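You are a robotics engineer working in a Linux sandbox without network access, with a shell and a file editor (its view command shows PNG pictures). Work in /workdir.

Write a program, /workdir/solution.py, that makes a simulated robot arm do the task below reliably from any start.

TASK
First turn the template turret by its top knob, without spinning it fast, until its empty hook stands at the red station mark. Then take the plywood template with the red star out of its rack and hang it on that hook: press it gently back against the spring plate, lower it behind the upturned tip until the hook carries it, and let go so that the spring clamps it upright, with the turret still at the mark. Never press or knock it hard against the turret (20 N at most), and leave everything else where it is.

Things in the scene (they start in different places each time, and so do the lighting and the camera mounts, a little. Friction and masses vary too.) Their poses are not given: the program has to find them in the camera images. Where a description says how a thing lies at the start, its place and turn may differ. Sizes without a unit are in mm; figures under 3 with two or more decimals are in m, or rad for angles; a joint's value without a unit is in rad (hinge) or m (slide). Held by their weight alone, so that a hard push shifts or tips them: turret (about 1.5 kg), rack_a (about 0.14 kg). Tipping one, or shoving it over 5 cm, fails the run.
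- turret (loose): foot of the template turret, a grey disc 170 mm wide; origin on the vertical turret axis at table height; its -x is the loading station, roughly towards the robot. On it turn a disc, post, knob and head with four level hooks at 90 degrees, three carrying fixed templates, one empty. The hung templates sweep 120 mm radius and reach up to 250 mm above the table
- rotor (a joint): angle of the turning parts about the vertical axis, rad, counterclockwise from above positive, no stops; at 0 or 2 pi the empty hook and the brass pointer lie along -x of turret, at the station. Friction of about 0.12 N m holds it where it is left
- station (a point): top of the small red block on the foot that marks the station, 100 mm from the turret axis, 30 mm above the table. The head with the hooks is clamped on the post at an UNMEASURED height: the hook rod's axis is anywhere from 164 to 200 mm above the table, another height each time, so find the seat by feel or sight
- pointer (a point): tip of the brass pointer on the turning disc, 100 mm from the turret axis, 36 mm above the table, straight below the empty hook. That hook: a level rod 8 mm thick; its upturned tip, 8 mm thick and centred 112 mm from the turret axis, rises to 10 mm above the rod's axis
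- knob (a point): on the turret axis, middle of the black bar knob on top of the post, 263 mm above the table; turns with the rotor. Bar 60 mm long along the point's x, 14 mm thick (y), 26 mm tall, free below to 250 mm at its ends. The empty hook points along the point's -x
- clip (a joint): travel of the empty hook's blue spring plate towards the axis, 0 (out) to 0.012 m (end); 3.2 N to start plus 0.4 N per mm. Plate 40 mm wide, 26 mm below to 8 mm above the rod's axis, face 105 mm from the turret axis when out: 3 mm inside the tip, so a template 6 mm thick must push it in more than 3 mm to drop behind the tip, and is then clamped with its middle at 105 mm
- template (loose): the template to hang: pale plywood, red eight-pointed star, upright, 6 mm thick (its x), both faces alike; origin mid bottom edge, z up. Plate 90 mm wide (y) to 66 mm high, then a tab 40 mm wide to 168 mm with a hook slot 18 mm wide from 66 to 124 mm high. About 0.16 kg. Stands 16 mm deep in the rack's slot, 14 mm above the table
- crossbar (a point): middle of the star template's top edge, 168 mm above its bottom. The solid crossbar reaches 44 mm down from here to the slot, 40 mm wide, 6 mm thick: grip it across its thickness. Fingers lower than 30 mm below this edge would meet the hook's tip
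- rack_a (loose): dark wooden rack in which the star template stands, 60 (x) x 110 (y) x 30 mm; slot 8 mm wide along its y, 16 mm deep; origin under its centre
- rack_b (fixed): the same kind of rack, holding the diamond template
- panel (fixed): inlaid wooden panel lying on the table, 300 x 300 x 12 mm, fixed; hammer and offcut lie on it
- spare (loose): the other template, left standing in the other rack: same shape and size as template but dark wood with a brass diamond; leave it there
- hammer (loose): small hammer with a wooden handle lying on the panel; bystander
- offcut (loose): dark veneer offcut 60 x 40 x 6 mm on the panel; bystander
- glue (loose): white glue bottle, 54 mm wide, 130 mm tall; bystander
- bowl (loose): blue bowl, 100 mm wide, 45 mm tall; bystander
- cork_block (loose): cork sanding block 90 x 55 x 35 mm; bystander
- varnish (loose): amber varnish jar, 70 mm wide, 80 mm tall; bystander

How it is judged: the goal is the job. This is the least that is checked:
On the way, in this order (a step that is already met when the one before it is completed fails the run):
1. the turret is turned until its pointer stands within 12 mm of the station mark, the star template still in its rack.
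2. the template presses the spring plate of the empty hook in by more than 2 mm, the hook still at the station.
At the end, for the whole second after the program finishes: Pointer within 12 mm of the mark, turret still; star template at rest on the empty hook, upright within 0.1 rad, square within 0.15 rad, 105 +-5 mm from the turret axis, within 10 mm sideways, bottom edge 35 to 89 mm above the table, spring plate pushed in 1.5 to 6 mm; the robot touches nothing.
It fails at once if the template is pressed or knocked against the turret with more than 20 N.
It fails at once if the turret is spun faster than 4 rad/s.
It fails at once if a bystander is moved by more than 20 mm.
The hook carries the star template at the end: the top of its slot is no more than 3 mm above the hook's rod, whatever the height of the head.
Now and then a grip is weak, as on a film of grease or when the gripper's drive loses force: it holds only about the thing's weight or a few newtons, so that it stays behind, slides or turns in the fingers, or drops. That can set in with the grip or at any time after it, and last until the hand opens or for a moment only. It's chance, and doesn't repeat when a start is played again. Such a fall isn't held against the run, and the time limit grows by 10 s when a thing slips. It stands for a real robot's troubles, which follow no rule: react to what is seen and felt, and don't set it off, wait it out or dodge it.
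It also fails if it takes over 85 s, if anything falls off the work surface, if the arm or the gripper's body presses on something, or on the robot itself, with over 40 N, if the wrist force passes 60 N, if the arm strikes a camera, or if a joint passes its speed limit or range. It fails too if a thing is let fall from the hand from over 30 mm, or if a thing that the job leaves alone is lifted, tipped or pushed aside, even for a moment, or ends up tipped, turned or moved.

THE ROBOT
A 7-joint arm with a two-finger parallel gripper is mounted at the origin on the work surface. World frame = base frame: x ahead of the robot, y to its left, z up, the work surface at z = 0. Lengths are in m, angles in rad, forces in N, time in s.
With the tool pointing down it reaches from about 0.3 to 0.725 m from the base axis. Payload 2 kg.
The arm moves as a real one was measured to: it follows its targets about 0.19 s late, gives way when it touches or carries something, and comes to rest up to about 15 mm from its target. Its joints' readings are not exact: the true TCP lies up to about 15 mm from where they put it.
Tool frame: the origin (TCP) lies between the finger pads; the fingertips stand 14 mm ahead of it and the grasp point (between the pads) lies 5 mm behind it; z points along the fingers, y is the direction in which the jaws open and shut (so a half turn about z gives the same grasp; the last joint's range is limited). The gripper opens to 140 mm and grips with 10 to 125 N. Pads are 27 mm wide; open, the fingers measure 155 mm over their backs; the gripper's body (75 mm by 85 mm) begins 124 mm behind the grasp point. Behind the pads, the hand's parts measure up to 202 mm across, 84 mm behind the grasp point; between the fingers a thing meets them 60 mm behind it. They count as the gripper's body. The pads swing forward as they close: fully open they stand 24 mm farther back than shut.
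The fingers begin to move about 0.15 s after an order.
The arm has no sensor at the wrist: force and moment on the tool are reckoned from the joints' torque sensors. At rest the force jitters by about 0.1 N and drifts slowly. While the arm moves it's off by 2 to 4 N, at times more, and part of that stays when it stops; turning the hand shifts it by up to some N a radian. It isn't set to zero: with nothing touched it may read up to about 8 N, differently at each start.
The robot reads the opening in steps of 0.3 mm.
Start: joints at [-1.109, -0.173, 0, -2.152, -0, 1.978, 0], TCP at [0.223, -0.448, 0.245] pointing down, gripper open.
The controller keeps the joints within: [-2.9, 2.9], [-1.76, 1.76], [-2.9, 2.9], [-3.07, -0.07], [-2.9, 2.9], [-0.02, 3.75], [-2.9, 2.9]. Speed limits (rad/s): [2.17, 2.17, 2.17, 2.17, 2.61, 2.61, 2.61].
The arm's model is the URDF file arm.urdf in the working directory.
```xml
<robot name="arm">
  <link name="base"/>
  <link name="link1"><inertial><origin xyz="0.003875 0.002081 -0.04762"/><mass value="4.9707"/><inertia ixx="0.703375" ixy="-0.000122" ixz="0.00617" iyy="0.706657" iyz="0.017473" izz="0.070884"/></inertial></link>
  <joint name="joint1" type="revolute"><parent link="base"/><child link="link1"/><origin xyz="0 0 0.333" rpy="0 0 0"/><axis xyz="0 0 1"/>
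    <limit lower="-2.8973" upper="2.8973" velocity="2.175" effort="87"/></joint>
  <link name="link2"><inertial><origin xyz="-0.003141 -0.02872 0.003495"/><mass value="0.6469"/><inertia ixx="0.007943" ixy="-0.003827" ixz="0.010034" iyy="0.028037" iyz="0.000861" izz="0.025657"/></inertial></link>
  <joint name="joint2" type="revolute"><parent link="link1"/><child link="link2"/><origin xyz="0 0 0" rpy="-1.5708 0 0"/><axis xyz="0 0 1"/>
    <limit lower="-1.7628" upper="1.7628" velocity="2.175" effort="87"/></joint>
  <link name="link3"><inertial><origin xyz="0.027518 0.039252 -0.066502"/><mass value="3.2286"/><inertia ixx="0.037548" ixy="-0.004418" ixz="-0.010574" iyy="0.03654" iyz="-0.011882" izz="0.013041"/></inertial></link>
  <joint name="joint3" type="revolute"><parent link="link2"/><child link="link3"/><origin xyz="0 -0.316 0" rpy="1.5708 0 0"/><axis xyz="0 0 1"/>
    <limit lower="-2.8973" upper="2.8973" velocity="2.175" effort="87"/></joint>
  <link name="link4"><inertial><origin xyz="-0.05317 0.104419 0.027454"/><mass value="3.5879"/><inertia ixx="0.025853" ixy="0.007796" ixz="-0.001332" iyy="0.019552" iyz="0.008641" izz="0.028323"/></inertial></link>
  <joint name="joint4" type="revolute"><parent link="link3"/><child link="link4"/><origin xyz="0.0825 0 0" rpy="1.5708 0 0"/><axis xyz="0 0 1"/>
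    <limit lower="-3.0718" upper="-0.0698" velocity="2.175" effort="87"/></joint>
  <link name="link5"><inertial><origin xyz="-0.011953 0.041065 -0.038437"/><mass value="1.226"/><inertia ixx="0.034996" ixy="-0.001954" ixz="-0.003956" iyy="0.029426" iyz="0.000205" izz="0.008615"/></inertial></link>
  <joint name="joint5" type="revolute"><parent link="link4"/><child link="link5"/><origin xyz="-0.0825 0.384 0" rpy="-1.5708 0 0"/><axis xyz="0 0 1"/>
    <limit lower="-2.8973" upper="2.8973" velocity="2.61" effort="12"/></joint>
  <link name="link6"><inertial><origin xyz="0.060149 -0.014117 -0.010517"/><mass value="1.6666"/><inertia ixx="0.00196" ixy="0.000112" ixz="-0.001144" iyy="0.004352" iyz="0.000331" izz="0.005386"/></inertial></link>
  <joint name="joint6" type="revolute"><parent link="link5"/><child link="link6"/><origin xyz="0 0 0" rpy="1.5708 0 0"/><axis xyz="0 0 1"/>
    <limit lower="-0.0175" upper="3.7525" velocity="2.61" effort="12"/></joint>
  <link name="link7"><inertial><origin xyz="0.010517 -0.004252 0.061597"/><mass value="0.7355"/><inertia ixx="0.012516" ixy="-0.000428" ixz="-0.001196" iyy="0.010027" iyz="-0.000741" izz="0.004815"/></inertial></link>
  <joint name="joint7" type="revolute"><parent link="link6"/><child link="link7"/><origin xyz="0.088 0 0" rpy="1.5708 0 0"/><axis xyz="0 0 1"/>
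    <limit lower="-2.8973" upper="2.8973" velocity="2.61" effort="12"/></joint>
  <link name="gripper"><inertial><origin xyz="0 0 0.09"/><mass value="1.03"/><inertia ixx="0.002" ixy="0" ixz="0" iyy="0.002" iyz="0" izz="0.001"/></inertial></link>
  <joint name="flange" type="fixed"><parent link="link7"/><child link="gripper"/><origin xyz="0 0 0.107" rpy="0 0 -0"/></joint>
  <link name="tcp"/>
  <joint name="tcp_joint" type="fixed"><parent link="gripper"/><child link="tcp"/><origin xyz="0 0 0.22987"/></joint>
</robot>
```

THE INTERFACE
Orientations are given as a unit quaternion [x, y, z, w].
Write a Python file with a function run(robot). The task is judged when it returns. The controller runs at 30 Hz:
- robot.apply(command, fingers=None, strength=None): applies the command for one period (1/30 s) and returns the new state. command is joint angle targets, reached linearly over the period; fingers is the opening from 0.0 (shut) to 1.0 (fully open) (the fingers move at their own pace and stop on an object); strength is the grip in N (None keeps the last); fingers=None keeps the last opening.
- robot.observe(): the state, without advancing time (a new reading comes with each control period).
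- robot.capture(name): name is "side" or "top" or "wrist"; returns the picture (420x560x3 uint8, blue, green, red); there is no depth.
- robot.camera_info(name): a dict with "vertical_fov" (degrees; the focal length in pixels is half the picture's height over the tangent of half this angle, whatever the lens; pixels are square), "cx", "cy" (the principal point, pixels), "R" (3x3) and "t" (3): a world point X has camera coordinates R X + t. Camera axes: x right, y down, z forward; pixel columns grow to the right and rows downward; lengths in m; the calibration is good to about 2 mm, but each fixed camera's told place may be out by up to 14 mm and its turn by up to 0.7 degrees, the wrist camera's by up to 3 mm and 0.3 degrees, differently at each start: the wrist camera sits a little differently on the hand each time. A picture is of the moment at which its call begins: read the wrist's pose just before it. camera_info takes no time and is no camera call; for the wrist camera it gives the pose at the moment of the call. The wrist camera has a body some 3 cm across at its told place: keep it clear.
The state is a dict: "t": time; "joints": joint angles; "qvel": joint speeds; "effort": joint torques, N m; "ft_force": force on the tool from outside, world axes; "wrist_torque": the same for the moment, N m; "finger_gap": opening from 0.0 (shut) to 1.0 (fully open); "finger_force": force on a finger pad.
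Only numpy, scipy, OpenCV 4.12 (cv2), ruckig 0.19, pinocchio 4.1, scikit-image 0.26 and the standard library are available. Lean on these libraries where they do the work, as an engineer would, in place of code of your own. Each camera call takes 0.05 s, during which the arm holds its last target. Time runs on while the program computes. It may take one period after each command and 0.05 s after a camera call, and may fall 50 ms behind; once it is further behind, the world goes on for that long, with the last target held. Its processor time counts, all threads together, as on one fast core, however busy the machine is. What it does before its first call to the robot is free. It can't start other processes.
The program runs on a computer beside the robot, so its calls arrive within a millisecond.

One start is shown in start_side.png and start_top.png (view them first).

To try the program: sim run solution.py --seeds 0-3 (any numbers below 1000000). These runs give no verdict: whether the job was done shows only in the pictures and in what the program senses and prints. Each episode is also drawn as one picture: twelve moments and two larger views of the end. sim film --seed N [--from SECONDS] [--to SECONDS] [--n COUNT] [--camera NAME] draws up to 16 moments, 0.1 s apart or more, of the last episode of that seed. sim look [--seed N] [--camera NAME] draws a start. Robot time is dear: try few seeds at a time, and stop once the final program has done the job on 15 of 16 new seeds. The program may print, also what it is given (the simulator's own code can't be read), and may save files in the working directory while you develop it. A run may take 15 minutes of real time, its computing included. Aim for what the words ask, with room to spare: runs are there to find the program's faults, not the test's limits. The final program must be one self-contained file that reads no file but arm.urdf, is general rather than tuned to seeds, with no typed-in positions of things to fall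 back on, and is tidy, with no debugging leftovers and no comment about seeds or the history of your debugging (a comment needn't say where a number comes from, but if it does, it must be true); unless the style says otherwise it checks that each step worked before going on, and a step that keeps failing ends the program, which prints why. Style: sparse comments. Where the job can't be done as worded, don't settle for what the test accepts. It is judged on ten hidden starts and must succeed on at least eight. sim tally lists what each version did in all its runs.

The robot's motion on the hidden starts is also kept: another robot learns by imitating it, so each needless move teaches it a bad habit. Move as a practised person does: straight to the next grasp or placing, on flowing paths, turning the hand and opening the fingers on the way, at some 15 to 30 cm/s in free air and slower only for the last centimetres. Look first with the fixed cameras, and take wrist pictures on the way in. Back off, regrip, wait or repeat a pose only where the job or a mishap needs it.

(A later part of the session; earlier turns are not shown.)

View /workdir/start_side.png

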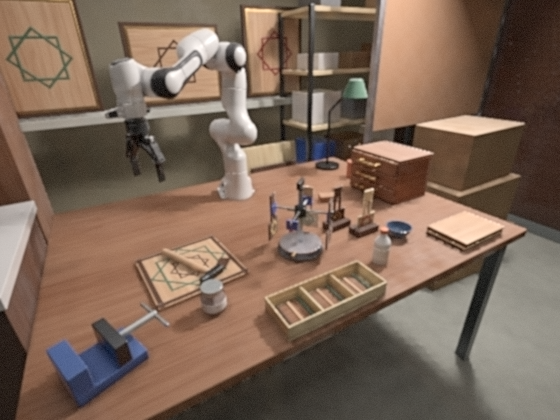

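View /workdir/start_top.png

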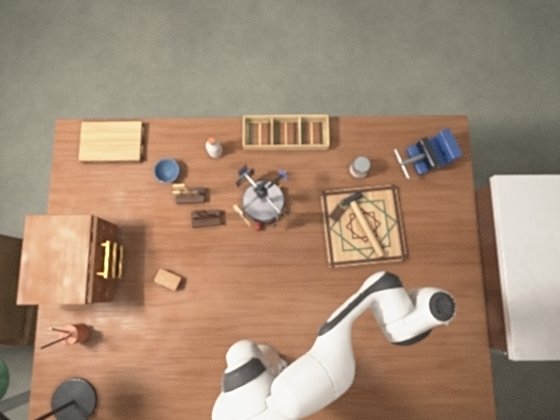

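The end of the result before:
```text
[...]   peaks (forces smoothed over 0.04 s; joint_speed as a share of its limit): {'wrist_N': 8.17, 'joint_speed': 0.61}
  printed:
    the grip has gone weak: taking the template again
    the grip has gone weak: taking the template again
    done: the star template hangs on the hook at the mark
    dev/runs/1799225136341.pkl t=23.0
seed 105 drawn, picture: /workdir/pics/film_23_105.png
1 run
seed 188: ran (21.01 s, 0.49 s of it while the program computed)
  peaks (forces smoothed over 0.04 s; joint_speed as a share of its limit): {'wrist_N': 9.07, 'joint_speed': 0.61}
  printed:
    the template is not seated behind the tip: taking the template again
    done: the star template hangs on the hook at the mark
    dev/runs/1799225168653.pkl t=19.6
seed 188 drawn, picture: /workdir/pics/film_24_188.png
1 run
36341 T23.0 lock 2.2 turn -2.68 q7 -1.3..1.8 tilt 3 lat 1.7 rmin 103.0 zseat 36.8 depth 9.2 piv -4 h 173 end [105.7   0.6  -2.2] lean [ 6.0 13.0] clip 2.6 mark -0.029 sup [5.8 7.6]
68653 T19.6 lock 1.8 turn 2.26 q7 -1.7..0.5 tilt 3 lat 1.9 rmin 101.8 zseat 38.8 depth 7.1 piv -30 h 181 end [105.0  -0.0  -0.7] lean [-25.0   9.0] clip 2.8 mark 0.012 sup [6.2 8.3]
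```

```bash
cd /workdir && python dev/an.py -2 9.5 19 3 | cut -c1-180; python dev/an.py -1 13 20 4 | cut -c1-180
```

```text
 9.61 reach_template/glide   ref [586.5 347.2 197.5] -1.30 hook [  -5.4 -467.0   46.9] beh [-0.4  1.8  1.5] F [-3.0 -2.4  2.6] gap 34.0 0
 9.71 reach_template/glide   ref [586.4 347.1 189.4] -1.30 hook [  -5.3 -467.1   33.7] beh [ 0.2 -0.1  2.4] F [-2.7 -1.5  2.6] gap 34.0 0
 9.86 reach_template/glide   ref [586.4 347.0 177.8] -1.30 hook [  -4.7 -466.8   19.9] beh [ 0.1 -1.9  1.7] F [-2.8 -1.0  2.9] gap 34.0 0
 9.96 reach_template/glide   ref [586.4 347.0 172.6] -1.30 hook [  -4.4 -466.7   12.7] beh [-0.2 -2.2  0.5] F [-1.9 -1.5  2.2] gap 34.0 0
10.11 grip_template/hold     ref [586.4 347.3 172.2] -1.30 hook [  -4.3 -466.6    3.9] beh [-0.2 -2.0 -0.4] F [-2.5 -1.3  1.2] gap 34.0 0
10.21 close/hold             ref [586.3 347.5 172.2] -1.30 hook [  -4.0 -467.2    0.9] beh [-0.3 -1.7 -0.2] F [-2.4 -0.4  2.3] gap 34.0 0
10.31 close/hold             ref [586.3 347.6 172.2] -1.30 hook [  -3.7 -467.8    0.2] beh [-0.5 -1.1 -0.5] F [-2.5 -0.3  2.5] gap 34.0 0
10.41 close/hold             ref [586.3 347.6 172.2] -1.30 hook [  -3.5 -468.3    0.2] beh [-0.8 -0.5 -0.9] F [-2.7 -0.5  2.2] gap 15.8 0
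10.51 close/hold             ref [586.3 347.6 172.2] -1.30 hook [  -4.0 -468.7    0.6] beh [-0.4 -0.0 -1.4] F [-1.8  0.3  0.7] gap 3.3 59
10.66 press/glide            ref [586.3 347.6 173.3] -1.30 hook [  -3.9 -468.8    0.5] beh [-0.3  0.1 -1.3] F [-1.5 -0.0  3.0] gap 3.3 60
10.76 press/glide            ref [586.3 347.6 178.9] -1.30 hook [  -4.0 -468.8    0.6] beh [-0.3  0.1 -1.1] F [-1.5  0.1  1.1] gap 3.3 59
10.91 press/glide            ref [586.3 347.6 194.3] -1.30 hook [  -4.6 -469.2    3.4] beh [0.2 0.4 0.7] F [-1.4 -0.2 -1.0] gap 3.3 59
11.01 press/glide            ref [586.1 347.4 212.8] -1.30 hook [  -5.0 -469.5    9.8] beh [0.7 0.7 2.2] F [-2.1 -0.4 -2.2] gap 3.3 59
11.16 press/glide            ref [579.6 339.9 230.0] -1.31 hook [  -5.3 -469.6   28.2] beh [0.8 0.8 1.8] F [-3.6 -0.1 -2.1] gap 3.3 59
11.31 press/glide            ref [558.9 315.7 242.1] -1.33 hook [  -0.7 -464.6   50.1] beh [ 1.6  1.9 -0.0] F [-4.2 -2.6 -1.2] gap 3.3 59
11.41 press/glide            ref [540.9 294.7 244.5] -1.34 hook [   8.2 -454.2   61.9] beh [ 2.4  3.0 -1.6] F [-3.3 -3.6  1.3] gap 3.3 59
11.56 press/glide            ref [515.6 261.2 244.1] -1.36 hook [  30.8 -426.2   70.9] beh [ 2.1  2.0 -1.8] F [-4.5 -1.6  2.4] gap 3.3 59
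11.66 press/glide            ref [498.7 230.5 242.9] -1.38 hook [  48.2 -403.9   72.5] beh [ 0.8  0.2 -1.4] F [-3.9 -1.1  0.8] gap 3.3 59
11.81 press/glide            ref [484.2 198.5 241.4] -1.40 hook [  72.1 -367.4   71.3] beh [-0.9 -1.6 -0.2] F [-2.9 -3.1 -1.9] gap 3.3 9
11.96 set_down/glide         ref [484.5 199.1 239.1] -1.40 hook [  90.0 -332.7   69.4] beh [-1.1 -2.0  0.3] F [-2.5 -1.6 -1.7] gap 3.3 9
12.06 set_down/glide         ref [484.6 199.6 230.1] -1.40 hook [  95.4 -322.0   68.1] beh [-1.7 -4.4  0.0] F [-3.8 -2.4 -0.6] gap 3.3 9
12.21 set_down/glide         ref [484.6 199.6 204.0] -1.40 hook [  96.6 -321.2   59.8] beh [-0.7 -1.0 -0.8] F [-3.1 -1.7  0.7] gap 3.3 9
12.31 set_down/glide         ref [484.6 199.6 185.0] -1.40 hook [  95.8 -321.8   46.8] beh [ 0.3  0.6 -0.8] F [-3.5 -1.0  2.4] gap 3.3 9
12.46 set_down/glide         ref [484.6 199.6 175.3] -1.40 hook [  95.2 -322.0   20.7] beh [1.5 1.4 2.2] F [-4.4 -0.6 -0.0] gap 3.3 9
12.61 set_down/glide         ref [484.6 199.6 166.2] -1.40 hook [  95.8 -321.7    3.7] beh [0.9 1.1 4.1] F [-3.1 -0.1  0.8] gap 3.3 9
12.71 set_down/glide         ref [484.6 199.6 160.3] -1.40 hook [  96.0 -321.7   -2.0] beh [0.8 1.1 2.9] F [-3.7  0.7  0.1] gap 3.3 9
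12.86 set_down/glide         ref [484.6 199.6 155.2] -1.40 hook [  95.9 -321.7   -8.7] beh [ 0.9  1.1 -0.3] F [-4.5 -0.1  0.2] gap 3.3 9
12.96 set_down/glide         ref [484.6 199.6 155.0] -1.40 hook [  96.3 -321.5  -13.0] beh [ 0.7  1.0 -1.0] F [-3.7  0.5  0.3] gap 3.3 9
13.11 set_down/hold          ref [484.6 199.6 155.0] -1.40 hook [  95.9 -321.4  -14.8] beh [ 1.0  0.8 -2.0] F [-3.2  0.7  2.0] gap 3.3 9
13.26 let_go/hold            ref [484.8 199.8 155.6] -1.40 hook [  95.9 -321.4  -14.8] beh [ 1.0  0.8 -3.1] F [-3.3  0.6  2.4] gap 3.3 9
13.36 let_go/hold            ref [485.2 200.1 156.9] -1.40 hook [  95.9 -321.4  -14.8] beh [ 0.9  0.8 -3.1] F [-3.3  0.6  2.5] gap 3.3 9
13.46 open/hold              ref [485.4 200.2 157.4] -1.40 hook [  96.0 -321.3  -14.8] beh [ 0.7  0.6 -2.6] F [-3.4  0.6  2.4] gap 3.3 9
13.56 open/hold              ref [485.4 200.2 157.4] -1.40 hook [  96.1 -321.3  -14.8] beh [ 0.3  0.3 -1.7] F [-3.7  0.4  2.1] gap 3.3 60
13.66 open/hold              ref [485.4 200.2 157.4] -1.40 hook [  96.2 -321.3  -14.9] beh [ 0.1  0.2 -1.1] F [-3.8  0.4  1.4] gap 18.5 0
13.76 shift_grip/glide       ref [485.4 200.1 157.8] -1.40 hook [  96.2 -321.2  -14.9] beh [ 0.0  0.1 -0.9] F [-3.4  0.3  1.0] gap 19.1 0
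13.86 shift_grip/glide       ref [485.5 199.5 158.9] -1.40 hook [  96.2 -321.3  -14.9] beh [ 0.0  0.1 -0.8] F [-3.4  0.1  1.1] gap 19.1 0
13.96 shift_grip/glide       ref [485.6 199.4 159.2] -1.40 hook [  96.2 -321.2  -14.9] beh [-0.0  0.3 -0.3] F [-3.6  0.1  1.1] gap 19.1 0
14.06 close/hold             ref [485.6 199.4 159.2] -1.40 hook [  96.6 -321.0  -15.0] beh [-0.4  0.5  0.5] F [-3.4  0.3  1.2] gap 19.1 0
14.16 close/hold             ref [485.6 199.4 159.2] -1.40 hook [  96.6 -321.0  -15.0] beh [-0.6  0.6  1.0] F [-3.5  0.2  1.3] gap 16.5 0
14.26 close/hold             ref [485.6 199.4 159.2] -1.40 hook [  96.1 -321.1  -14.4] beh [-0.3  0.8  0.8] F [-3.0 -0.2  0.3] gap 3.3 59
14.41 press/glide            ref [485.6 199.4 160.3] -1.40 hook [  96.2 -320.9  -14.5] beh [-0.2  0.7  0.6] F [-2.5 -0.1 -0.2] gap 3.3 59
14.51 press/glide            ref [485.6 199.4 165.9] -1.40 hook [  96.2 -320.8  -14.4] beh [-0.2  0.5  0.9] F [-2.5 -0.0 -0.8] gap 3.3 59
14.66 press/glide            ref [485.6 199.4 181.2] -1.40 hook [  96.2 -320.7   -9.8] beh [-0.3  0.4  1.6] F [-1.3  0.0 -2.1] gap 3.3 59
14.76 press/glide            ref [485.6 199.3 199.5] -1.40 hook [  95.7 -320.9   -1.9] beh [0.1 0.6 1.3] F [-0.5 -0.4 -2.9] gap 3.3 59
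14.91 press/glide            ref [484.0 193.9 216.5] -1.41 hook [  95.3 -321.1   17.0] beh [ 0.3  0.6 -0.2] F [-1.7 -0.5 -1.6] gap 3.3 59
15.06 press/glide            ref [476.3 167.2 230.0] -1.42 hook [  96.4 -316.0   37.8] beh [ 0.7  0.5 -1.5] F [-3.8 -4.6 -2.0] gap 3.3 59
15.16 press/glide            ref [468.8 141.2 234.4] -1.43 hook [  99.2 -304.0   49.3] beh [ 1.0  0.7 -2.1] F [-4.4 -4.5 -1.3] gap 3.3 59
15.31 press/glide            ref [457.1 100.8 236.2] -1.46 hook [ 107.1 -270.4   59.6] beh [ 1.8 -1.3 -2.0] F [-3.0 -1.6  1.3] gap 3.3 59
15.41 press/glide            ref [447.3  67.0 235.5] -1.47 hook [ 114.3 -243.5   62.4] beh [ 1.4 -3.5 -1.4] F [-2.4 -3.4  0.3] gap 3.3 59
15.56 press/glide            ref [437.6  33.3 233.5] -1.49 hook [ 126.5 -202.3   62.8] beh [ 0.5 -5.5 -0.3] F [-4.3 -0.3 -0.3] gap 3.3 59
15.71 press/glide            ref [426.9  -7.3 230.7] -1.51 hook [ 139.0 -163.1   61.2] beh [-0.5 -4.2 -0.0] F [-1.4 -2.6  1.2] gap 3.3 59
15.81 press/glide            ref [420.9 -34.6 228.8] -1.53 hook [ 146.6 -136.6   59.6] beh [-1.2 -4.1  0.0] F [-1.6  0.1  0.6] gap 3.3 59
15.96 press/glide            ref [415.2 -75.7 226.1] -1.55 hook [156.1 -95.6  56.8] beh [-1.0 -3.6 -0.1] F [-1.6 -0.5  1.0] gap 5.3 13
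16.06 set_down/glide         ref [415.2 -75.9 224.8] -1.55 hook [160.9 -69.0  55.0] beh [-1.0 -3.8 -0.1] F [-3.9  0.7 -0.0] gap 3.3 57
16.21 set_down/glide         ref [415.2 -76.1 214.7] -1.55 hook [164.4 -47.0  53.3] beh [-0.9 -5.8 -0.2] F [-2.8  2.0  2.1] gap 3.3 57
16.36 set_down/glide         ref [415.2 -76.1 192.1] -1.55 hook [165.4 -45.5  45.6] beh [ 0.0 -2.1 -1.3] F [-3.3  1.0  4.0] gap 3.3 57
16.46 set_down/glide         ref [415.2 -76.1 182.2] -1.55 hook [164.9 -45.8  33.1] beh [ 0.6 -0.2 -0.9] F [-3.5  0.3  3.5] gap 3.3 57
16.61 set_down/glide         ref [415.2 -76.1 173.0] -1.55 hook [165.7 -45.9  13.3] beh [0.7 0.4 1.9] F [-3.9 -0.1  1.5] gap 3.3 57
16.71 set_down/glide         ref [415.2 -76.1 165.6] -1.55 hook [166.1 -45.8   4.9] beh [0.4 0.5 2.8] F [-3.3 -1.0  1.3] gap 3.3 57
16.86 set_down/glide         ref [415.2 -76.1 159.4] -1.55 hook [166.5 -45.8  -3.2] beh [0.6 0.3 1.3] F [-4.1 -0.2  3.0] gap 3.3 57
17.01 set_down/glide         ref [415.2 -76.1 158.0] -1.55 hook [166.8 -45.8 -10.0] beh [ 0.8  0.0 -0.5] F [-3.4 -0.5  2.8] gap 3.3 57
17.11 set_down/hold          ref [415.2 -76.1 158.0] -1.55 hook [166.2 -45.6 -11.4] beh [ 1.2 -0.2 -1.0] F [-2.8  0.1  5.3] gap 3.3 58
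17.26 set_down/hold          ref [415.2 -76.1 158.0] -1.55 hook [166.3 -45.6 -11.4] beh [ 1.6 -0.4 -3.1] F [-2.8  0.2  5.5] gap 3.3 58
17.36 let_go/hold            ref [416.1 -76.3 159.8] -1.55 hook [166.3 -45.6 -11.4] beh [ 1.6 -0.4 -3.5] F [-2.8  0.3  6.1] gap 3.3 58
17.46 let_go/hold            ref [416.5 -76.4 160.7] -1.55 hook [166.3 -45.5 -11.4] beh [ 1.5 -0.4 -3.2] F [-2.9  0.2  5.7] gap 3.3 58
17.56 open/hold              ref [416.5 -76.4 160.7] -1.55 hook [166.4 -45.6 -11.3] beh [ 1.0 -0.3 -2.3] F [-3.2  0.0  5.1] gap 3.3 58
17.66 open/hold              ref [416.5 -76.4 160.7] -1.55 hook [166.5 -45.6 -11.4] beh [ 0.6 -0.2 -1.5] F [-3.5 -0.2  3.8] gap 13.2 0
17.76 shift_grip/glide       ref [416.6 -76.5 160.6] -1.55 hook [166.5 -45.6 -11.4] beh [ 0.3 -0.1 -1.1] F [-3.1 -0.5  4.1] gap 19.1 0
17.86 shift_grip/glide       ref [416.7 -77.3 159.8] -1.55 hook [166.6 -45.6 -11.5] beh [ 0.3 -0.1 -1.0] F [-3.3 -0.5  4.3] gap 19.1 0
17.96 shift_grip/glide       ref [416.9 -77.7 159.3] -1.55 hook [166.9 -45.6 -12.2] beh [ 0.0  0.1 -0.7] F [-3.5 -0.5  4.2] gap 19.1 0
18.06 close/hold             ref [416.9 -77.8 159.3] -1.55 hook [166.9 -45.7 -13.6] beh [-0.3  0.7  0.2] F [-3.3 -0.2  3.5] gap 19.1 0
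18.16 close/hold             ref [416.9 -77.8 159.3] -1.55 hook [166.9 -45.7 -14.4] beh [-0.3  1.1  0.9] F [-3.0  0.2  3.3] gap 16.5 0
18.26 close/hold             ref [416.9 -77.8 159.3] -1.55 hook [166.2 -45.5 -13.9] beh [0.1 1.1 0.5] F [-1.7  0.3  2.1] gap 3.3 59
18.41 press/glide            ref [416.9 -77.8 160.4] -1.55 hook [166.7 -45.6 -14.1] beh [0.1 1.1 0.4] F [-2.3  0.3  1.8] gap 3.3 59
18.51 press/glide            ref [416.9 -77.8 166.0] -1.55 hook [166.6 -45.5 -14.0] beh [0.0 0.9 0.6] F [-2.4  0.2  1.4] gap 3.3 59
18.66 press/glide            ref [416.9 -77.8 181.3] -1.55 hook [166.2 -45.3  -9.8] beh [0.6 0.8 1.5] F [-3.3 -0.0 -0.3] gap 3.3 59
18.76 press/glide            ref [417.0 -77.8 202.2] -1.55 hook [165.9 -45.3  -2.0] beh [1.0 0.7 1.5] F [-4.2  0.2 -0.7] gap 3.3 59
18.91 press/glide            ref [415.9 -80.3 225.5] -1.55 hook [166.0 -45.2  18.1] beh [0.7 0.8 0.3] F [-3.2 -2.0 -2.1] gap 3.3 59
 9.53 te0.81               ax [ 580.0 -121.5  173.1   -0.0] [-0.2 -0.1] rot 3.137 mk 3.119/0.44 tem [586.4 347.1 182.1] [ -1.0   1.0 268.0] mnt [ 2.3 -0.5 -0.0]
 9.74 te0.86               ax [ 580.4 -121.5  173.1   -0.0] [-0.3 -0.0] rot 3.138 mk 3.119/0.44 tem [586.7 347.2 182.2] [ -1.0   1.0 266.0] mnt [ 2.3 -0.5 -0.2]
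 9.96 te0.78               ax [ 580.7 -120.9  173.1   -0.0] [-0.3 -0.0] rot 3.139 mk 3.119/0.44 tem [586.5 347.9 182.2] [ -1.0   2.0 266.0] mnt [ 2.3 -0.5 -0.1]
10.57 te0.80               ax [ 580.6 -121.1  173.0   -0.0] [-0.3 -0.0] rot 3.139 mk 3.119/0.44 tem [-0.4 -0.0  9.3] [  -8.0   -1.0 1570.0] mnt [ 2.3 -0.6 -0.3]
10.79 te0.82               ax [ 580.6 -121.1  173.0   -0.0] [-0.3 -0.0] rot 3.139 mk 3.119/0.44 tem [-0.6 -0.0  9.7] [  -9.0   -1.0 1570.0] mnt [ 2.3 -0.6 -0.3]
11.01 te0.83               ax [ 580.6 -121.2  173.0   -0.0] [-0.3 -0.1] rot 3.139 mk 3.119/0.44 tem [-0.7 -0.1 10.2] [ -11.0   -2.0 1570.0] mnt [ 2.3 -0.6 -0.4]
11.22 te0.85               ax [ 580.6 -121.2  173.0   -0.0] [-0.3 -0.1] rot 3.139 mk 3.119/0.44 tem [-0.8 -0.1 10.4] [ -12.0   -2.0 1570.0] mnt [ 2.3 -0.6 -0.4]
11.44 te0.86               ax [ 580.6 -121.2  173.0   -0.0] [-0.2 -0.1] rot 3.139 mk 3.119/0.44 tem [-0.9 -0.1 10.7] [ -11.0   -2.0 1570.0] mnt [ 2.3 -0.6 -0.4]
11.66 te0.84               ax [ 580.6 -121.2  173.0   -0.0] [-0.2 -0.1] rot 3.139 mk 3.119/0.44 tem [-0.9 -0.1 10.7] [ -12.0   -3.0 1569.0] mnt [ 2.3 -0.6 -0.4]
11.88 te0.84               ax [ 580.6 -121.2  173.0   -0.0] [-0.2 -0.1] rot 3.139 mk 3.119/0.44 tem [-0.9 -0.1 10.9] [ -12.0   -3.0 1569.0] mnt [ 2.3 -0.6 -0.4]
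12.09 te0.83               ax [ 580.6 -121.2  173.0   -0.0] [-0.2 -0.1] rot 3.139 mk 3.119/0.44 tem [-1.0 -0.1 10.9] [ -12.0   -3.0 1569.0] mnt [ 2.3 -0.6 -0.4]
12.31 te0.83               ax [ 580.6 -121.2  173.0   -0.0] [-0.2 -0.1] rot 3.139 mk 3.119/0.44 tem [-1.0 -0.1 11.0] [ -12.0   -3.0 1569.0] mnt [ 2.3 -0.6 -0.4]
12.53 te0.83               ax [ 580.6 -121.2  173.0   -0.0] [-0.2 -0.1] rot 3.139 mk 3.119/0.44 tem [-1.0 -0.1 11.0] [ -12.0   -3.0 1569.0] mnt [ 2.3 -0.6 -0.4]
12.74 te0.84               ax [ 580.6 -121.2  173.0   -0.0] [-0.2 -0.1] rot 3.139 mk 3.119/0.44 tem [-1.0 -0.1 11.1] [ -12.0   -3.0 1569.0] mnt [ 2.3 -0.6 -0.4]
12.96 te0.84               ax [ 580.6 -121.2  173.0   -0.0] [-0.2 -0.1] rot 3.139 mk 3.119/0.44 tem [-1.0 -0.1 11.0] [ -13.0   -3.0 1569.0] mnt [ 2.3 -0.6 -0.4]
13.18 te0.71               ax [ 580.6 -121.2  173.0   -0.0] [-0.2 -0.1] rot 3.139 mk 3.119/0.44 tem [-1.0 -0.1 11.1] [ -12.0   -3.0 1569.0] mnt [ 2.3 -0.6 -0.4]
14.32 te0.75               ax [ 580.6 -121.3  173.0    0.0] [0.0 0.0] rot 3.138 mk 3.119/0.44 tem [ 0.1 -0.0  9.9] [  -6.0   -2.0 1570.0] mnt [ 2.3 -0.6 -0.4]
14.54 te0.76               ax [ 580.5 -121.3  173.0    0.0] [0.0 0.0] rot 3.138 mk 3.119/0.44 tem [-0.0 -0.1 10.1] [  -8.0   -3.0 1570.0] mnt [ 2.3 -0.6 -0.4]
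14.76 te0.75               ax [ 580.5 -121.3  173.0    0.0] [0.0 0.0] rot 3.138 mk 3.119/0.44 tem [-0.1 -0.1 10.3] [  -9.0   -3.0 1570.0] mnt [ 2.3 -0.6 -0.4]
14.97 te0.76               ax [ 580.5 -121.3  173.0   -0.0] [-0.0 -0.0] rot 3.138 mk 3.119/0.44 tem [-0.2 -0.1 10.4] [  -8.0   -3.0 1570.0] mnt [ 2.3 -0.6 -0.5]
15.19 tu-0.01 te0.75       ax [ 580.5 -121.3  173.0   -0.0] [-0.0 -0.0] rot 3.138 mk 3.119/0.44 tem [-0.2 -0.1 10.3] [  -8.0   -3.0 1570.0] mnt [ 2.3 -0.6 -0.5]
15.41 tu-0.00 te0.75       ax [ 580.5 -121.3  173.0   -0.0] [-0.0 -0.0] rot 3.138 mk 3.119/0.44 tem [-0.2 -0.1 10.4] [  -8.0   -3.0 1570.0] mnt [ 2.3 -0.6 -0.5]
15.62 te0.72               ax [ 580.5 -121.3  173.0   -0.0] [-0.0 -0.0] rot 3.138 mk 3.119/0.44 tem [-0.3 -0.1 10.4] [  -9.0   -3.0 1570.0] mnt [ 2.3 -0.6 -0.5]
15.84 te0.71               ax [ 580.5 -121.3  173.0   -0.0] [-0.0 -0.0] rot 3.138 mk 3.119/0.44 tem [-0.4 -0.1  9.8] [  -9.0   -3.0 1570.0] mnt [ 2.3 -0.6 -0.5]
16.06 tu0.60 te0.65        ax [ 580.5 -122.0  173.1   -0.0] [0.0 0.0] rot 3.141 mk 3.119/0.44 tem [-0.4 -0.1  8.5] [  -9.0   -3.0 1570.0] mnt [ 2.3 -0.6 -0.4]
16.27 tu0.56 te0.71        ax [ 581.7 -121.9  173.0   -0.0] [-0.0 -0.0] rot 3.140 mk 3.118/0.44 tem [-0.3 -0.1  8.1] [  -9.0   -3.0 1570.0] mnt [ 2.3 -0.6 -0.3]
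16.49 tu0.69 te0.71        ax [ 582.4 -122.4  173.0    0.0] [ 0.0 -0.0] rot 3.139 mk 3.117/0.44 tem [-0.3 -0.1  7.9] [  -9.0   -3.0 1570.0] mnt [ 2.3 -0.6 -0.2]
16.71 tu0.72 te0.70        ax [ 582.8 -122.5  173.0   -0.0] [ 0.0 -0.0] rot 3.139 mk 3.116/0.44 tem [-0.3 -0.1  8.0] [ -10.0   -3.0 1570.0] mnt [ 2.3 -0.6 -0.1]
16.93 tu0.74 te0.70        ax [ 583.0 -122.5  173.0    0.0] [ 0.0 -0.0] rot 3.139 mk 3.116/0.44 tem [-0.3 -0.1  7.9] [ -10.0   -3.0 1570.0] mnt [ 2.3 -0.6 -0.1]
17.14 tu0.75 te0.42        ax [ 583.2 -122.5  173.0    0.0] [0.0 0.0] rot 3.139 mk 3.115/0.44 tem [-0.3 -0.1  7.7] [  -9.0   -3.0 1570.0] mnt [ 2.3 -0.6 -0.0]
18.32 tu0.76 te0.64        ax [ 583.6 -122.5  173.0    0.0] [-0.0  0.0] rot 3.140 mk 3.114/0.44 tem [ 1.1 -0.1  9.8] [  -6.0   -2.0 1570.0] mnt [ 2.3 -0.6  0.1]
18.54 tu0.76 te0.67        ax [ 583.8 -122.6  173.0    0.0] [-0.1  0.0] rot 3.141 mk 3.114/0.44 tem [ 1.1 -0.1  9.8] [  -6.0   -3.0 1570.0] mnt [ 2.3 -0.6  0.1]
18.76 tu0.76 te0.68        ax [ 584.1 -122.6  173.0   -0.0] [-0.1  0.0] rot 3.140 mk 3.113/0.44 tem [ 1.2 -0.1 10.3] [  -6.0   -3.0 1570.0] mnt [ 2.3 -0.6  0.1]
18.98 tu0.74 te0.70        ax [ 584.5 -122.6  173.0   -0.0] [-0.0 -0.0] rot 3.140 mk 3.112/0.44 tem [ 1.2 -0.1 10.2] [  -6.0   -3.0 1570.0] mnt [ 2.3 -0.6  0.2]
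13.11 press/glide            ref [429.4 -60.6 231.7] 1.61 hook [104.9  -1.0  51.3] beh [ 0.9  0.7 -0.2] F [13.1 -1.9 -0.9] gap 3.3 58
13.29 lower/glide            ref [429.5 -60.6 231.3] 1.61 hook [102.7  -0.9  51.2] beh [ 0.6  0.6 -0.3] F [13.9 -2.4  0.2] gap 3.3 59
13.47 lower/glide            ref [429.5 -60.7 226.8] 1.61 hook [102.8  -0.9  51.2] beh [-0.2  0.6 -0.7] F [13.8 -2.4  0.0] gap 3.3 59
13.66 lower/glide            ref [429.6 -60.7 223.3] 1.61 hook [102.9  -0.9  51.1] beh [-0.4  0.5 -3.9] F [13.9 -2.5 -0.1] gap 3.3 59
13.84 let_go/hold            ref [429.2 -60.8 223.6] 1.61 hook [102.9  -1.0  51.1] beh [-0.5  0.5 -7.5] F [13.8 -2.4 -0.1] gap 3.3 59
13.97 let_go/hold            ref [428.1 -61.0 228.4] 1.61 hook [105.6  -1.4  49.3] beh [-1.4  0.7 -7.7] F [10.7 -1.6  0.6] gap 3.3 58
14.11 open/hold              ref [428.0 -61.0 229.1] 1.61 hook [107.8  -1.8  48.1] beh [-4.6  1.5 -3.0] F [ 6.3 -2.0 -1.1] gap 3.3 58
14.24 open/hold              ref [428.0 -61.0 229.1] 1.61 hook [107.7  -1.7  48.2] beh [-4.0  1.5 -0.6] F [ 6.5 -2.0  0.4] gap 21.4 0
14.43 leave_on_hook/glide    ref [428.0 -61.0 231.5] 1.61 hook [105.4  -0.7  48.7] beh [-3.2  1.5  0.0] F [ 7.5 -2.1  0.5] gap 28.0 0
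14.61 leave_on_hook/glide    ref [428.0 -61.0 254.3] 1.61 hook [101.7  -0.2  51.8] beh [1.6 0.8 0.1] F [ 7.9 -4.2 -2.4] gap 28.0 0
14.74 leave_on_hook/glide    ref [428.0 -61.0 280.7] 1.61 hook [101.2   0.2  63.8] beh [2.6 0.5 2.1] F [ 7.2 -4.3 -3.9] gap 28.0 0
14.93 leave_on_hook/glide    ref [428.0 -61.0 288.9] 1.61 hook [101.1   0.3  93.8] beh [ 2.2  0.6 -0.9] F [ 7.8 -3.8  1.6] gap 28.0 0
15.11 open/hold              ref [428.0 -61.0 289.1] 1.61 hook [101.5   0.2 107.2] beh [ 2.3  0.6 -2.4] F [ 7.3 -3.7  0.5] gap 28.0 0
15.29 reach_template/glide   ref [428.0 -61.0 288.9] 1.61 hook [102.2   0.1 107.4] beh [1.7 0.7 0.4] F [ 7.2 -3.9  0.7] gap 35.6 0
15.47 reach_template/glide   ref [427.3 -60.7 277.8] 1.60 hook [102.6   0.0 106.9] beh [1.5 0.7 0.7] F [ 7.3 -3.7  1.9] gap 35.6 0
15.61 reach_template/glide   ref [426.1 -60.2 256.8] 1.59 hook [103.8  -0.1 100.9] beh [ 0.5  0.7 -0.1] F [ 7.0 -3.5  3.4] gap 35.6 0
15.79 reach_template/glide   ref [425.3 -59.9 243.0] 1.58 hook [105.3  -0.4  79.4] beh [-0.0  0.4  1.7] F [ 7.0 -3.2  2.1] gap 35.6 0
15.97 reach_template/glide   ref [424.5 -59.5 229.1] 1.57 hook [106.3  -0.5  61.3] beh [-0.1  0.0  3.1] F [ 6.7 -3.0  0.0] gap 35.6 0
16.16 reach_template/glide   ref [424.3 -59.4 224.9] 1.57 hook [106.8  -0.6  49.3] beh [ 0.2 -0.3  1.7] F [ 6.8 -2.4  1.2] gap 35.6 0
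16.29 close/hold             ref [424.3 -59.4 224.9] 1.57 hook [107.4  -0.7  45.3] beh [ 0.0 -0.4  1.1] F [ 6.9 -2.9  1.2] gap 35.6 0
16.43 close/hold             ref [424.3 -59.4 224.9] 1.57 hook [107.6  -0.7  44.9] beh [-0.1 -0.4 -0.1] F [ 7.0 -2.7  1.8] gap 25.7 0
16.56 close/hold             ref [424.3 -59.4 224.9] 1.57 hook [107.8  -0.8  45.0] beh [-0.3 -0.4 -0.7] F [ 7.9 -2.9  3.7] gap 3.3 57
16.74 press/glide            ref [424.8 -59.7 226.4] 1.58 hook [107.9  -0.8  44.9] beh [-0.4 -0.4 -0.8] F [ 9.3 -2.6  4.1] gap 3.3 57
16.93 press/glide            ref [428.8 -60.8 232.1] 1.61 hook [107.7  -0.7  45.5] beh [-0.8 -0.1  0.1] F [ 9.3 -2.5 -2.3] gap 3.3 57
17.06 press/glide            ref [430.1 -60.8 232.9] 1.61 hook [105.9  -0.4  46.5] beh [-1.6  0.4  2.4] F [10.9 -3.4 -3.4] gap 3.3 57
17.24 lower/glide            ref [430.2 -60.9 233.0] 1.61 hook [102.6   0.2  48.0] beh [-0.1  0.3  3.7] F [12.7 -3.2 -2.5] gap 3.3 57
17.43 lower/glide            ref [430.2 -60.9 230.0] 1.61 hook [102.2   0.3  49.4] beh [-0.1  0.3  2.6] F [13.0 -2.8 -3.4] gap 3.3 57
17.61 lower/glide            ref [430.2 -60.9 225.6] 1.61 hook [103.5   0.1  47.4] beh [-1.2  0.5  1.7] F [12.4 -1.7  1.1] gap 3.3 57
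17.79 lower/glide            ref [430.2 -60.9 222.9] 1.61 hook [102.5   0.3  47.1] beh [-0.8  0.4 -1.2] F [12.9 -3.8  3.0] gap 3.3 58
17.93 lower/glide            ref [430.2 -60.9 220.7] 1.61 hook [102.0   0.4  46.9] beh [-0.3  0.3 -3.3] F [12.8 -3.4  4.0] gap 3.3 58
18.11 lower/glide            ref [430.3 -60.9 218.5] 1.61 hook [101.8   0.4  43.8] beh [-0.1  0.3 -3.5] F [12.7 -2.1  5.2] gap 3.3 58
18.29 lower/glide            ref [430.3 -60.9 216.0] 1.61 hook [101.8   0.4  39.2] beh [-0.1  0.3 -1.4] F [14.3 -3.1 11.4] gap 3.3 59
18.43 let_go/hold            ref [429.1 -60.9 217.6] 1.61 hook [101.8   0.4  39.1] beh [-0.1  0.3 -2.5] F [13.8 -3.0  9.8] gap 3.3 58
18.56 open/hold              ref [428.5 -61.0 218.7] 1.61 hook [103.2   0.1  39.2] beh [-0.5  0.4 -3.0] F [ 8.3 -1.6  3.6] gap 3.3 57
18.69 open/hold              ref [428.5 -61.0 218.7] 1.61 hook [104.5  -0.1  39.1] beh [-1.3  0.7 -1.9] F [ 8.8 -1.9  1.7] gap 5.6 12
18.82 leave_on_hook/glide    ref [428.5 -61.0 218.9] 1.61 hook [105.0  -0.1  38.8] beh [-1.6  0.8 -1.0] F [ 6.4 -2.9  2.9] gap 28.0 0
19.01 leave_on_hook/glide    ref [428.5 -61.0 226.3] 1.61 hook [102.7   0.7  39.2] beh [ 0.0  0.5 -0.9] F [ 7.2 -3.5  2.4] gap 28.0 0
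19.19 leave_on_hook/glide    ref [428.5 -61.0 256.7] 1.61 hook [101.3   0.8  45.4] beh [1.4 0.5 1.4] F [ 6.6 -4.2 -2.0] gap 28.0 0
19.38 leave_on_hook/glide    ref [428.5 -61.0 277.1] 1.61 hook [101.4   0.7  72.4] beh [1.5 0.7 1.4] F [ 8.9 -3.5 -1.9] gap 28.0 0
19.56 leave_on_hook/glide    ref [428.5 -61.0 278.7] 1.61 hook [101.1   0.7  94.6] beh [ 1.9  0.7 -2.4] F [ 6.7 -5.8 -1.6] gap 28.0 0
13.11 tu0.64 te0.70        ax [531.8 -56.9 180.7   2.1] [-0.3  1.2] rot 3.181 mk 3.193/0.40 tem [-0.1  0.3  8.7] [   -1.0     4.0 -1578.0] mnt [-0.4 -0.8  0.9]
13.32 tu0.65 te0.74        ax [531.8 -57.0 180.7   4.3] [0.2 1.0] rot 3.181 mk 3.192/0.40 tem [-0.0  0.3  8.8] [   -0.0     5.0 -1578.0] mnt [-0.4 -0.7  1.0]
13.54 tu0.65 te0.73        ax [531.9 -57.0 180.7   4.2] [-0.1  0.7] rot 3.181 mk 3.192/0.39 tem [-0.0  0.3  8.8] [   -1.0     4.0 -1579.0] mnt [-0.4 -0.7  1.0]
13.76 tu0.63 te0.72        ax [531.9 -57.0 180.7   4.1] [0.0 0.4] rot 3.181 mk 3.191/0.39 tem [-0.0  0.3  8.8] [   -1.0     4.0 -1579.0] mnt [-0.4 -0.7  1.0]
14.31 tu0.50 te0.53        ax [531.5 -55.7 180.7   1.3] [ 0.0 -0.1] rot 3.184 mk 3.191/0.39 tem [424.7 -59.1 236.0] [-1.0 15.0 -9.0] mnt [-0.4 -0.7  1.0]
14.53 tu0.56 te-0.12       ax [531.6 -55.6 180.7   1.1] [ 0.0 -0.1] rot 3.184 mk 3.192/0.39 tem [424.7 -59.1 236.0] [-1.0 15.0 -9.0] mnt [-0.4 -0.7  1.0]
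14.74 tu0.59 te0.58        ax [531.6 -55.8 180.7   1.0] [-0.0 -0.1] rot 3.184 mk 3.192/0.39 tem [424.8 -59.0 235.8] [-6.0 16.0 15.0] mnt [-0.4 -0.7  1.1]
14.96 tu0.62 te0.58        ax [531.7 -55.9 180.7   0.8] [0.0 0.0] rot 3.183 mk 3.192/0.38 tem [424.9 -58.9 235.5] [-9.0 16.0  5.0] mnt [-0.5 -0.7  1.1]
15.18 tu0.66 te0.43        ax [531.7 -56.0 180.7   0.8] [0.0 0.1] rot 3.183 mk 3.191/0.38 tem [425.0 -58.8 235.3] [-11.0  16.0   1.0] mnt [-0.5 -0.7  1.0]
15.39 te0.55               ax [531.7 -56.1 180.7   0.8] [0.0 0.1] rot 3.183 mk 3.191/0.38 tem [425.0 -58.8 235.0] [-12.0  17.0  -1.0] mnt [-0.5 -0.7  1.0]
15.61 te0.53               ax [531.7 -56.1 180.7   0.8] [0.0 0.1] rot 3.182 mk 3.191/0.38 tem [425.0 -58.8 234.9] [-14.0  17.0  -3.0] mnt [-0.5 -0.7  1.0]
15.82 te-0.39              ax [531.7 -56.1 180.7   0.8] [0.0 0.1] rot 3.182 mk 3.191/0.38 tem [425.0 -58.8 234.9] [-14.0  17.0  -3.0] mnt [-0.5 -0.7  1.0]
16.04 te-0.36              ax [531.7 -56.1 180.7   0.8] [0.0 0.1] rot 3.182 mk 3.191/0.38 tem [425.0 -58.8 234.9] [-14.0  17.0  -3.0] mnt [-0.5 -0.7  1.0]
16.62 tu0.60 te0.65        ax [531.8 -56.2 180.7  -0.1] [0.3 0.1] rot 3.182 mk 3.192/0.38 tem [1.6 0.4 8.2] [  -25.0     6.0 -1573.0] mnt [-0.4 -0.7  1.1]
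16.84 tu0.61 te0.70        ax [531.8 -56.2 180.7  -0.3] [0.3 0.1] rot 3.182 mk 3.192/0.38 tem [1.8 0.3 7.5] [  -27.0    11.0 -1573.0] mnt [-0.4 -0.7  1.2]
17.06 tu0.62 te0.68        ax [531.8 -56.2 180.7   0.8] [0.3 1.1] rot 3.182 mk 3.192/0.37 tem [1.8 0.3 7.5] [  -27.0    12.0 -1574.0] mnt [-0.4 -0.7  1.2]
17.27 tu0.60 te0.68        ax [531.8 -56.2 180.8   3.6] [-0.1  2.5] rot 3.182 mk 3.192/0.37 tem [1.9 0.3 7.4] [  -29.0    13.0 -1574.0] mnt [-0.4 -0.7  1.2]
17.49 tu0.59 te0.68        ax [531.9 -56.2 180.8   3.8] [-0.1  2.3] rot 3.181 mk 3.192/0.37 tem [1.9 0.3 7.2] [  -30.0    13.0 -1575.0] mnt [-0.4 -0.7  1.2]
17.71 tu0.62 te0.66        ax [531.9 -56.2 180.8   3.9] [ 0.3 -0.8] rot 3.181 mk 3.192/0.37 tem [1.9 0.3 7.2] [  -30.0    13.0 -1575.0] mnt [-0.4 -0.7  1.2]
17.93 tu0.65 te0.68        ax [531.9 -56.2 180.8   5.0] [ 0.1 -0.7] rot 3.181 mk 3.192/0.37 tem [1.9 0.3 7.2] [  -30.0    12.0 -1575.0] mnt [-0.4 -0.7  1.3]
18.14 tu0.65 te0.69        ax [531.9 -56.2 180.8   5.3] [ 0.2 -0.1] rot 3.181 mk 3.192/0.37 tem [2.0 0.3 7.1] [  -30.0    13.0 -1575.0] mnt [-0.4 -0.7  1.3]
18.82 tu0.60 te0.63        ax [531.4 -55.5 180.8   2.8] [-0.0  0.0] rot 3.180 mk 3.192/0.37 tem [426.9 -58.3 227.7] [-26.0   9.0   6.0] mnt [-0.4 -0.7  1.3]
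19.04 tu0.62 te0.64        ax [531.5 -55.5 180.8   2.8] [0.0 0.0] rot 3.180 mk 3.192/0.36 tem [426.9 -58.3 227.9] [-25.0   8.0   4.0] mnt [-0.4 -0.7  1.3]
19.26 tu0.63 te0.75        ax [531.5 -55.5 180.8   2.8] [0.0 0.0] rot 3.180 mk 3.192/0.36 tem [426.9 -58.3 228.0] [-27.0   9.0   4.0] mnt [-0.4 -0.7  1.3]
19.48 tu0.62 te0.83        ax [531.5 -55.5 180.8   2.8] [0.1 0.1] rot 3.180 mk 3.192/0.36 tem [427.0 -58.4 228.1] [-25.0   9.0   5.0] mnt [-0.4 -0.7  1.3]
```

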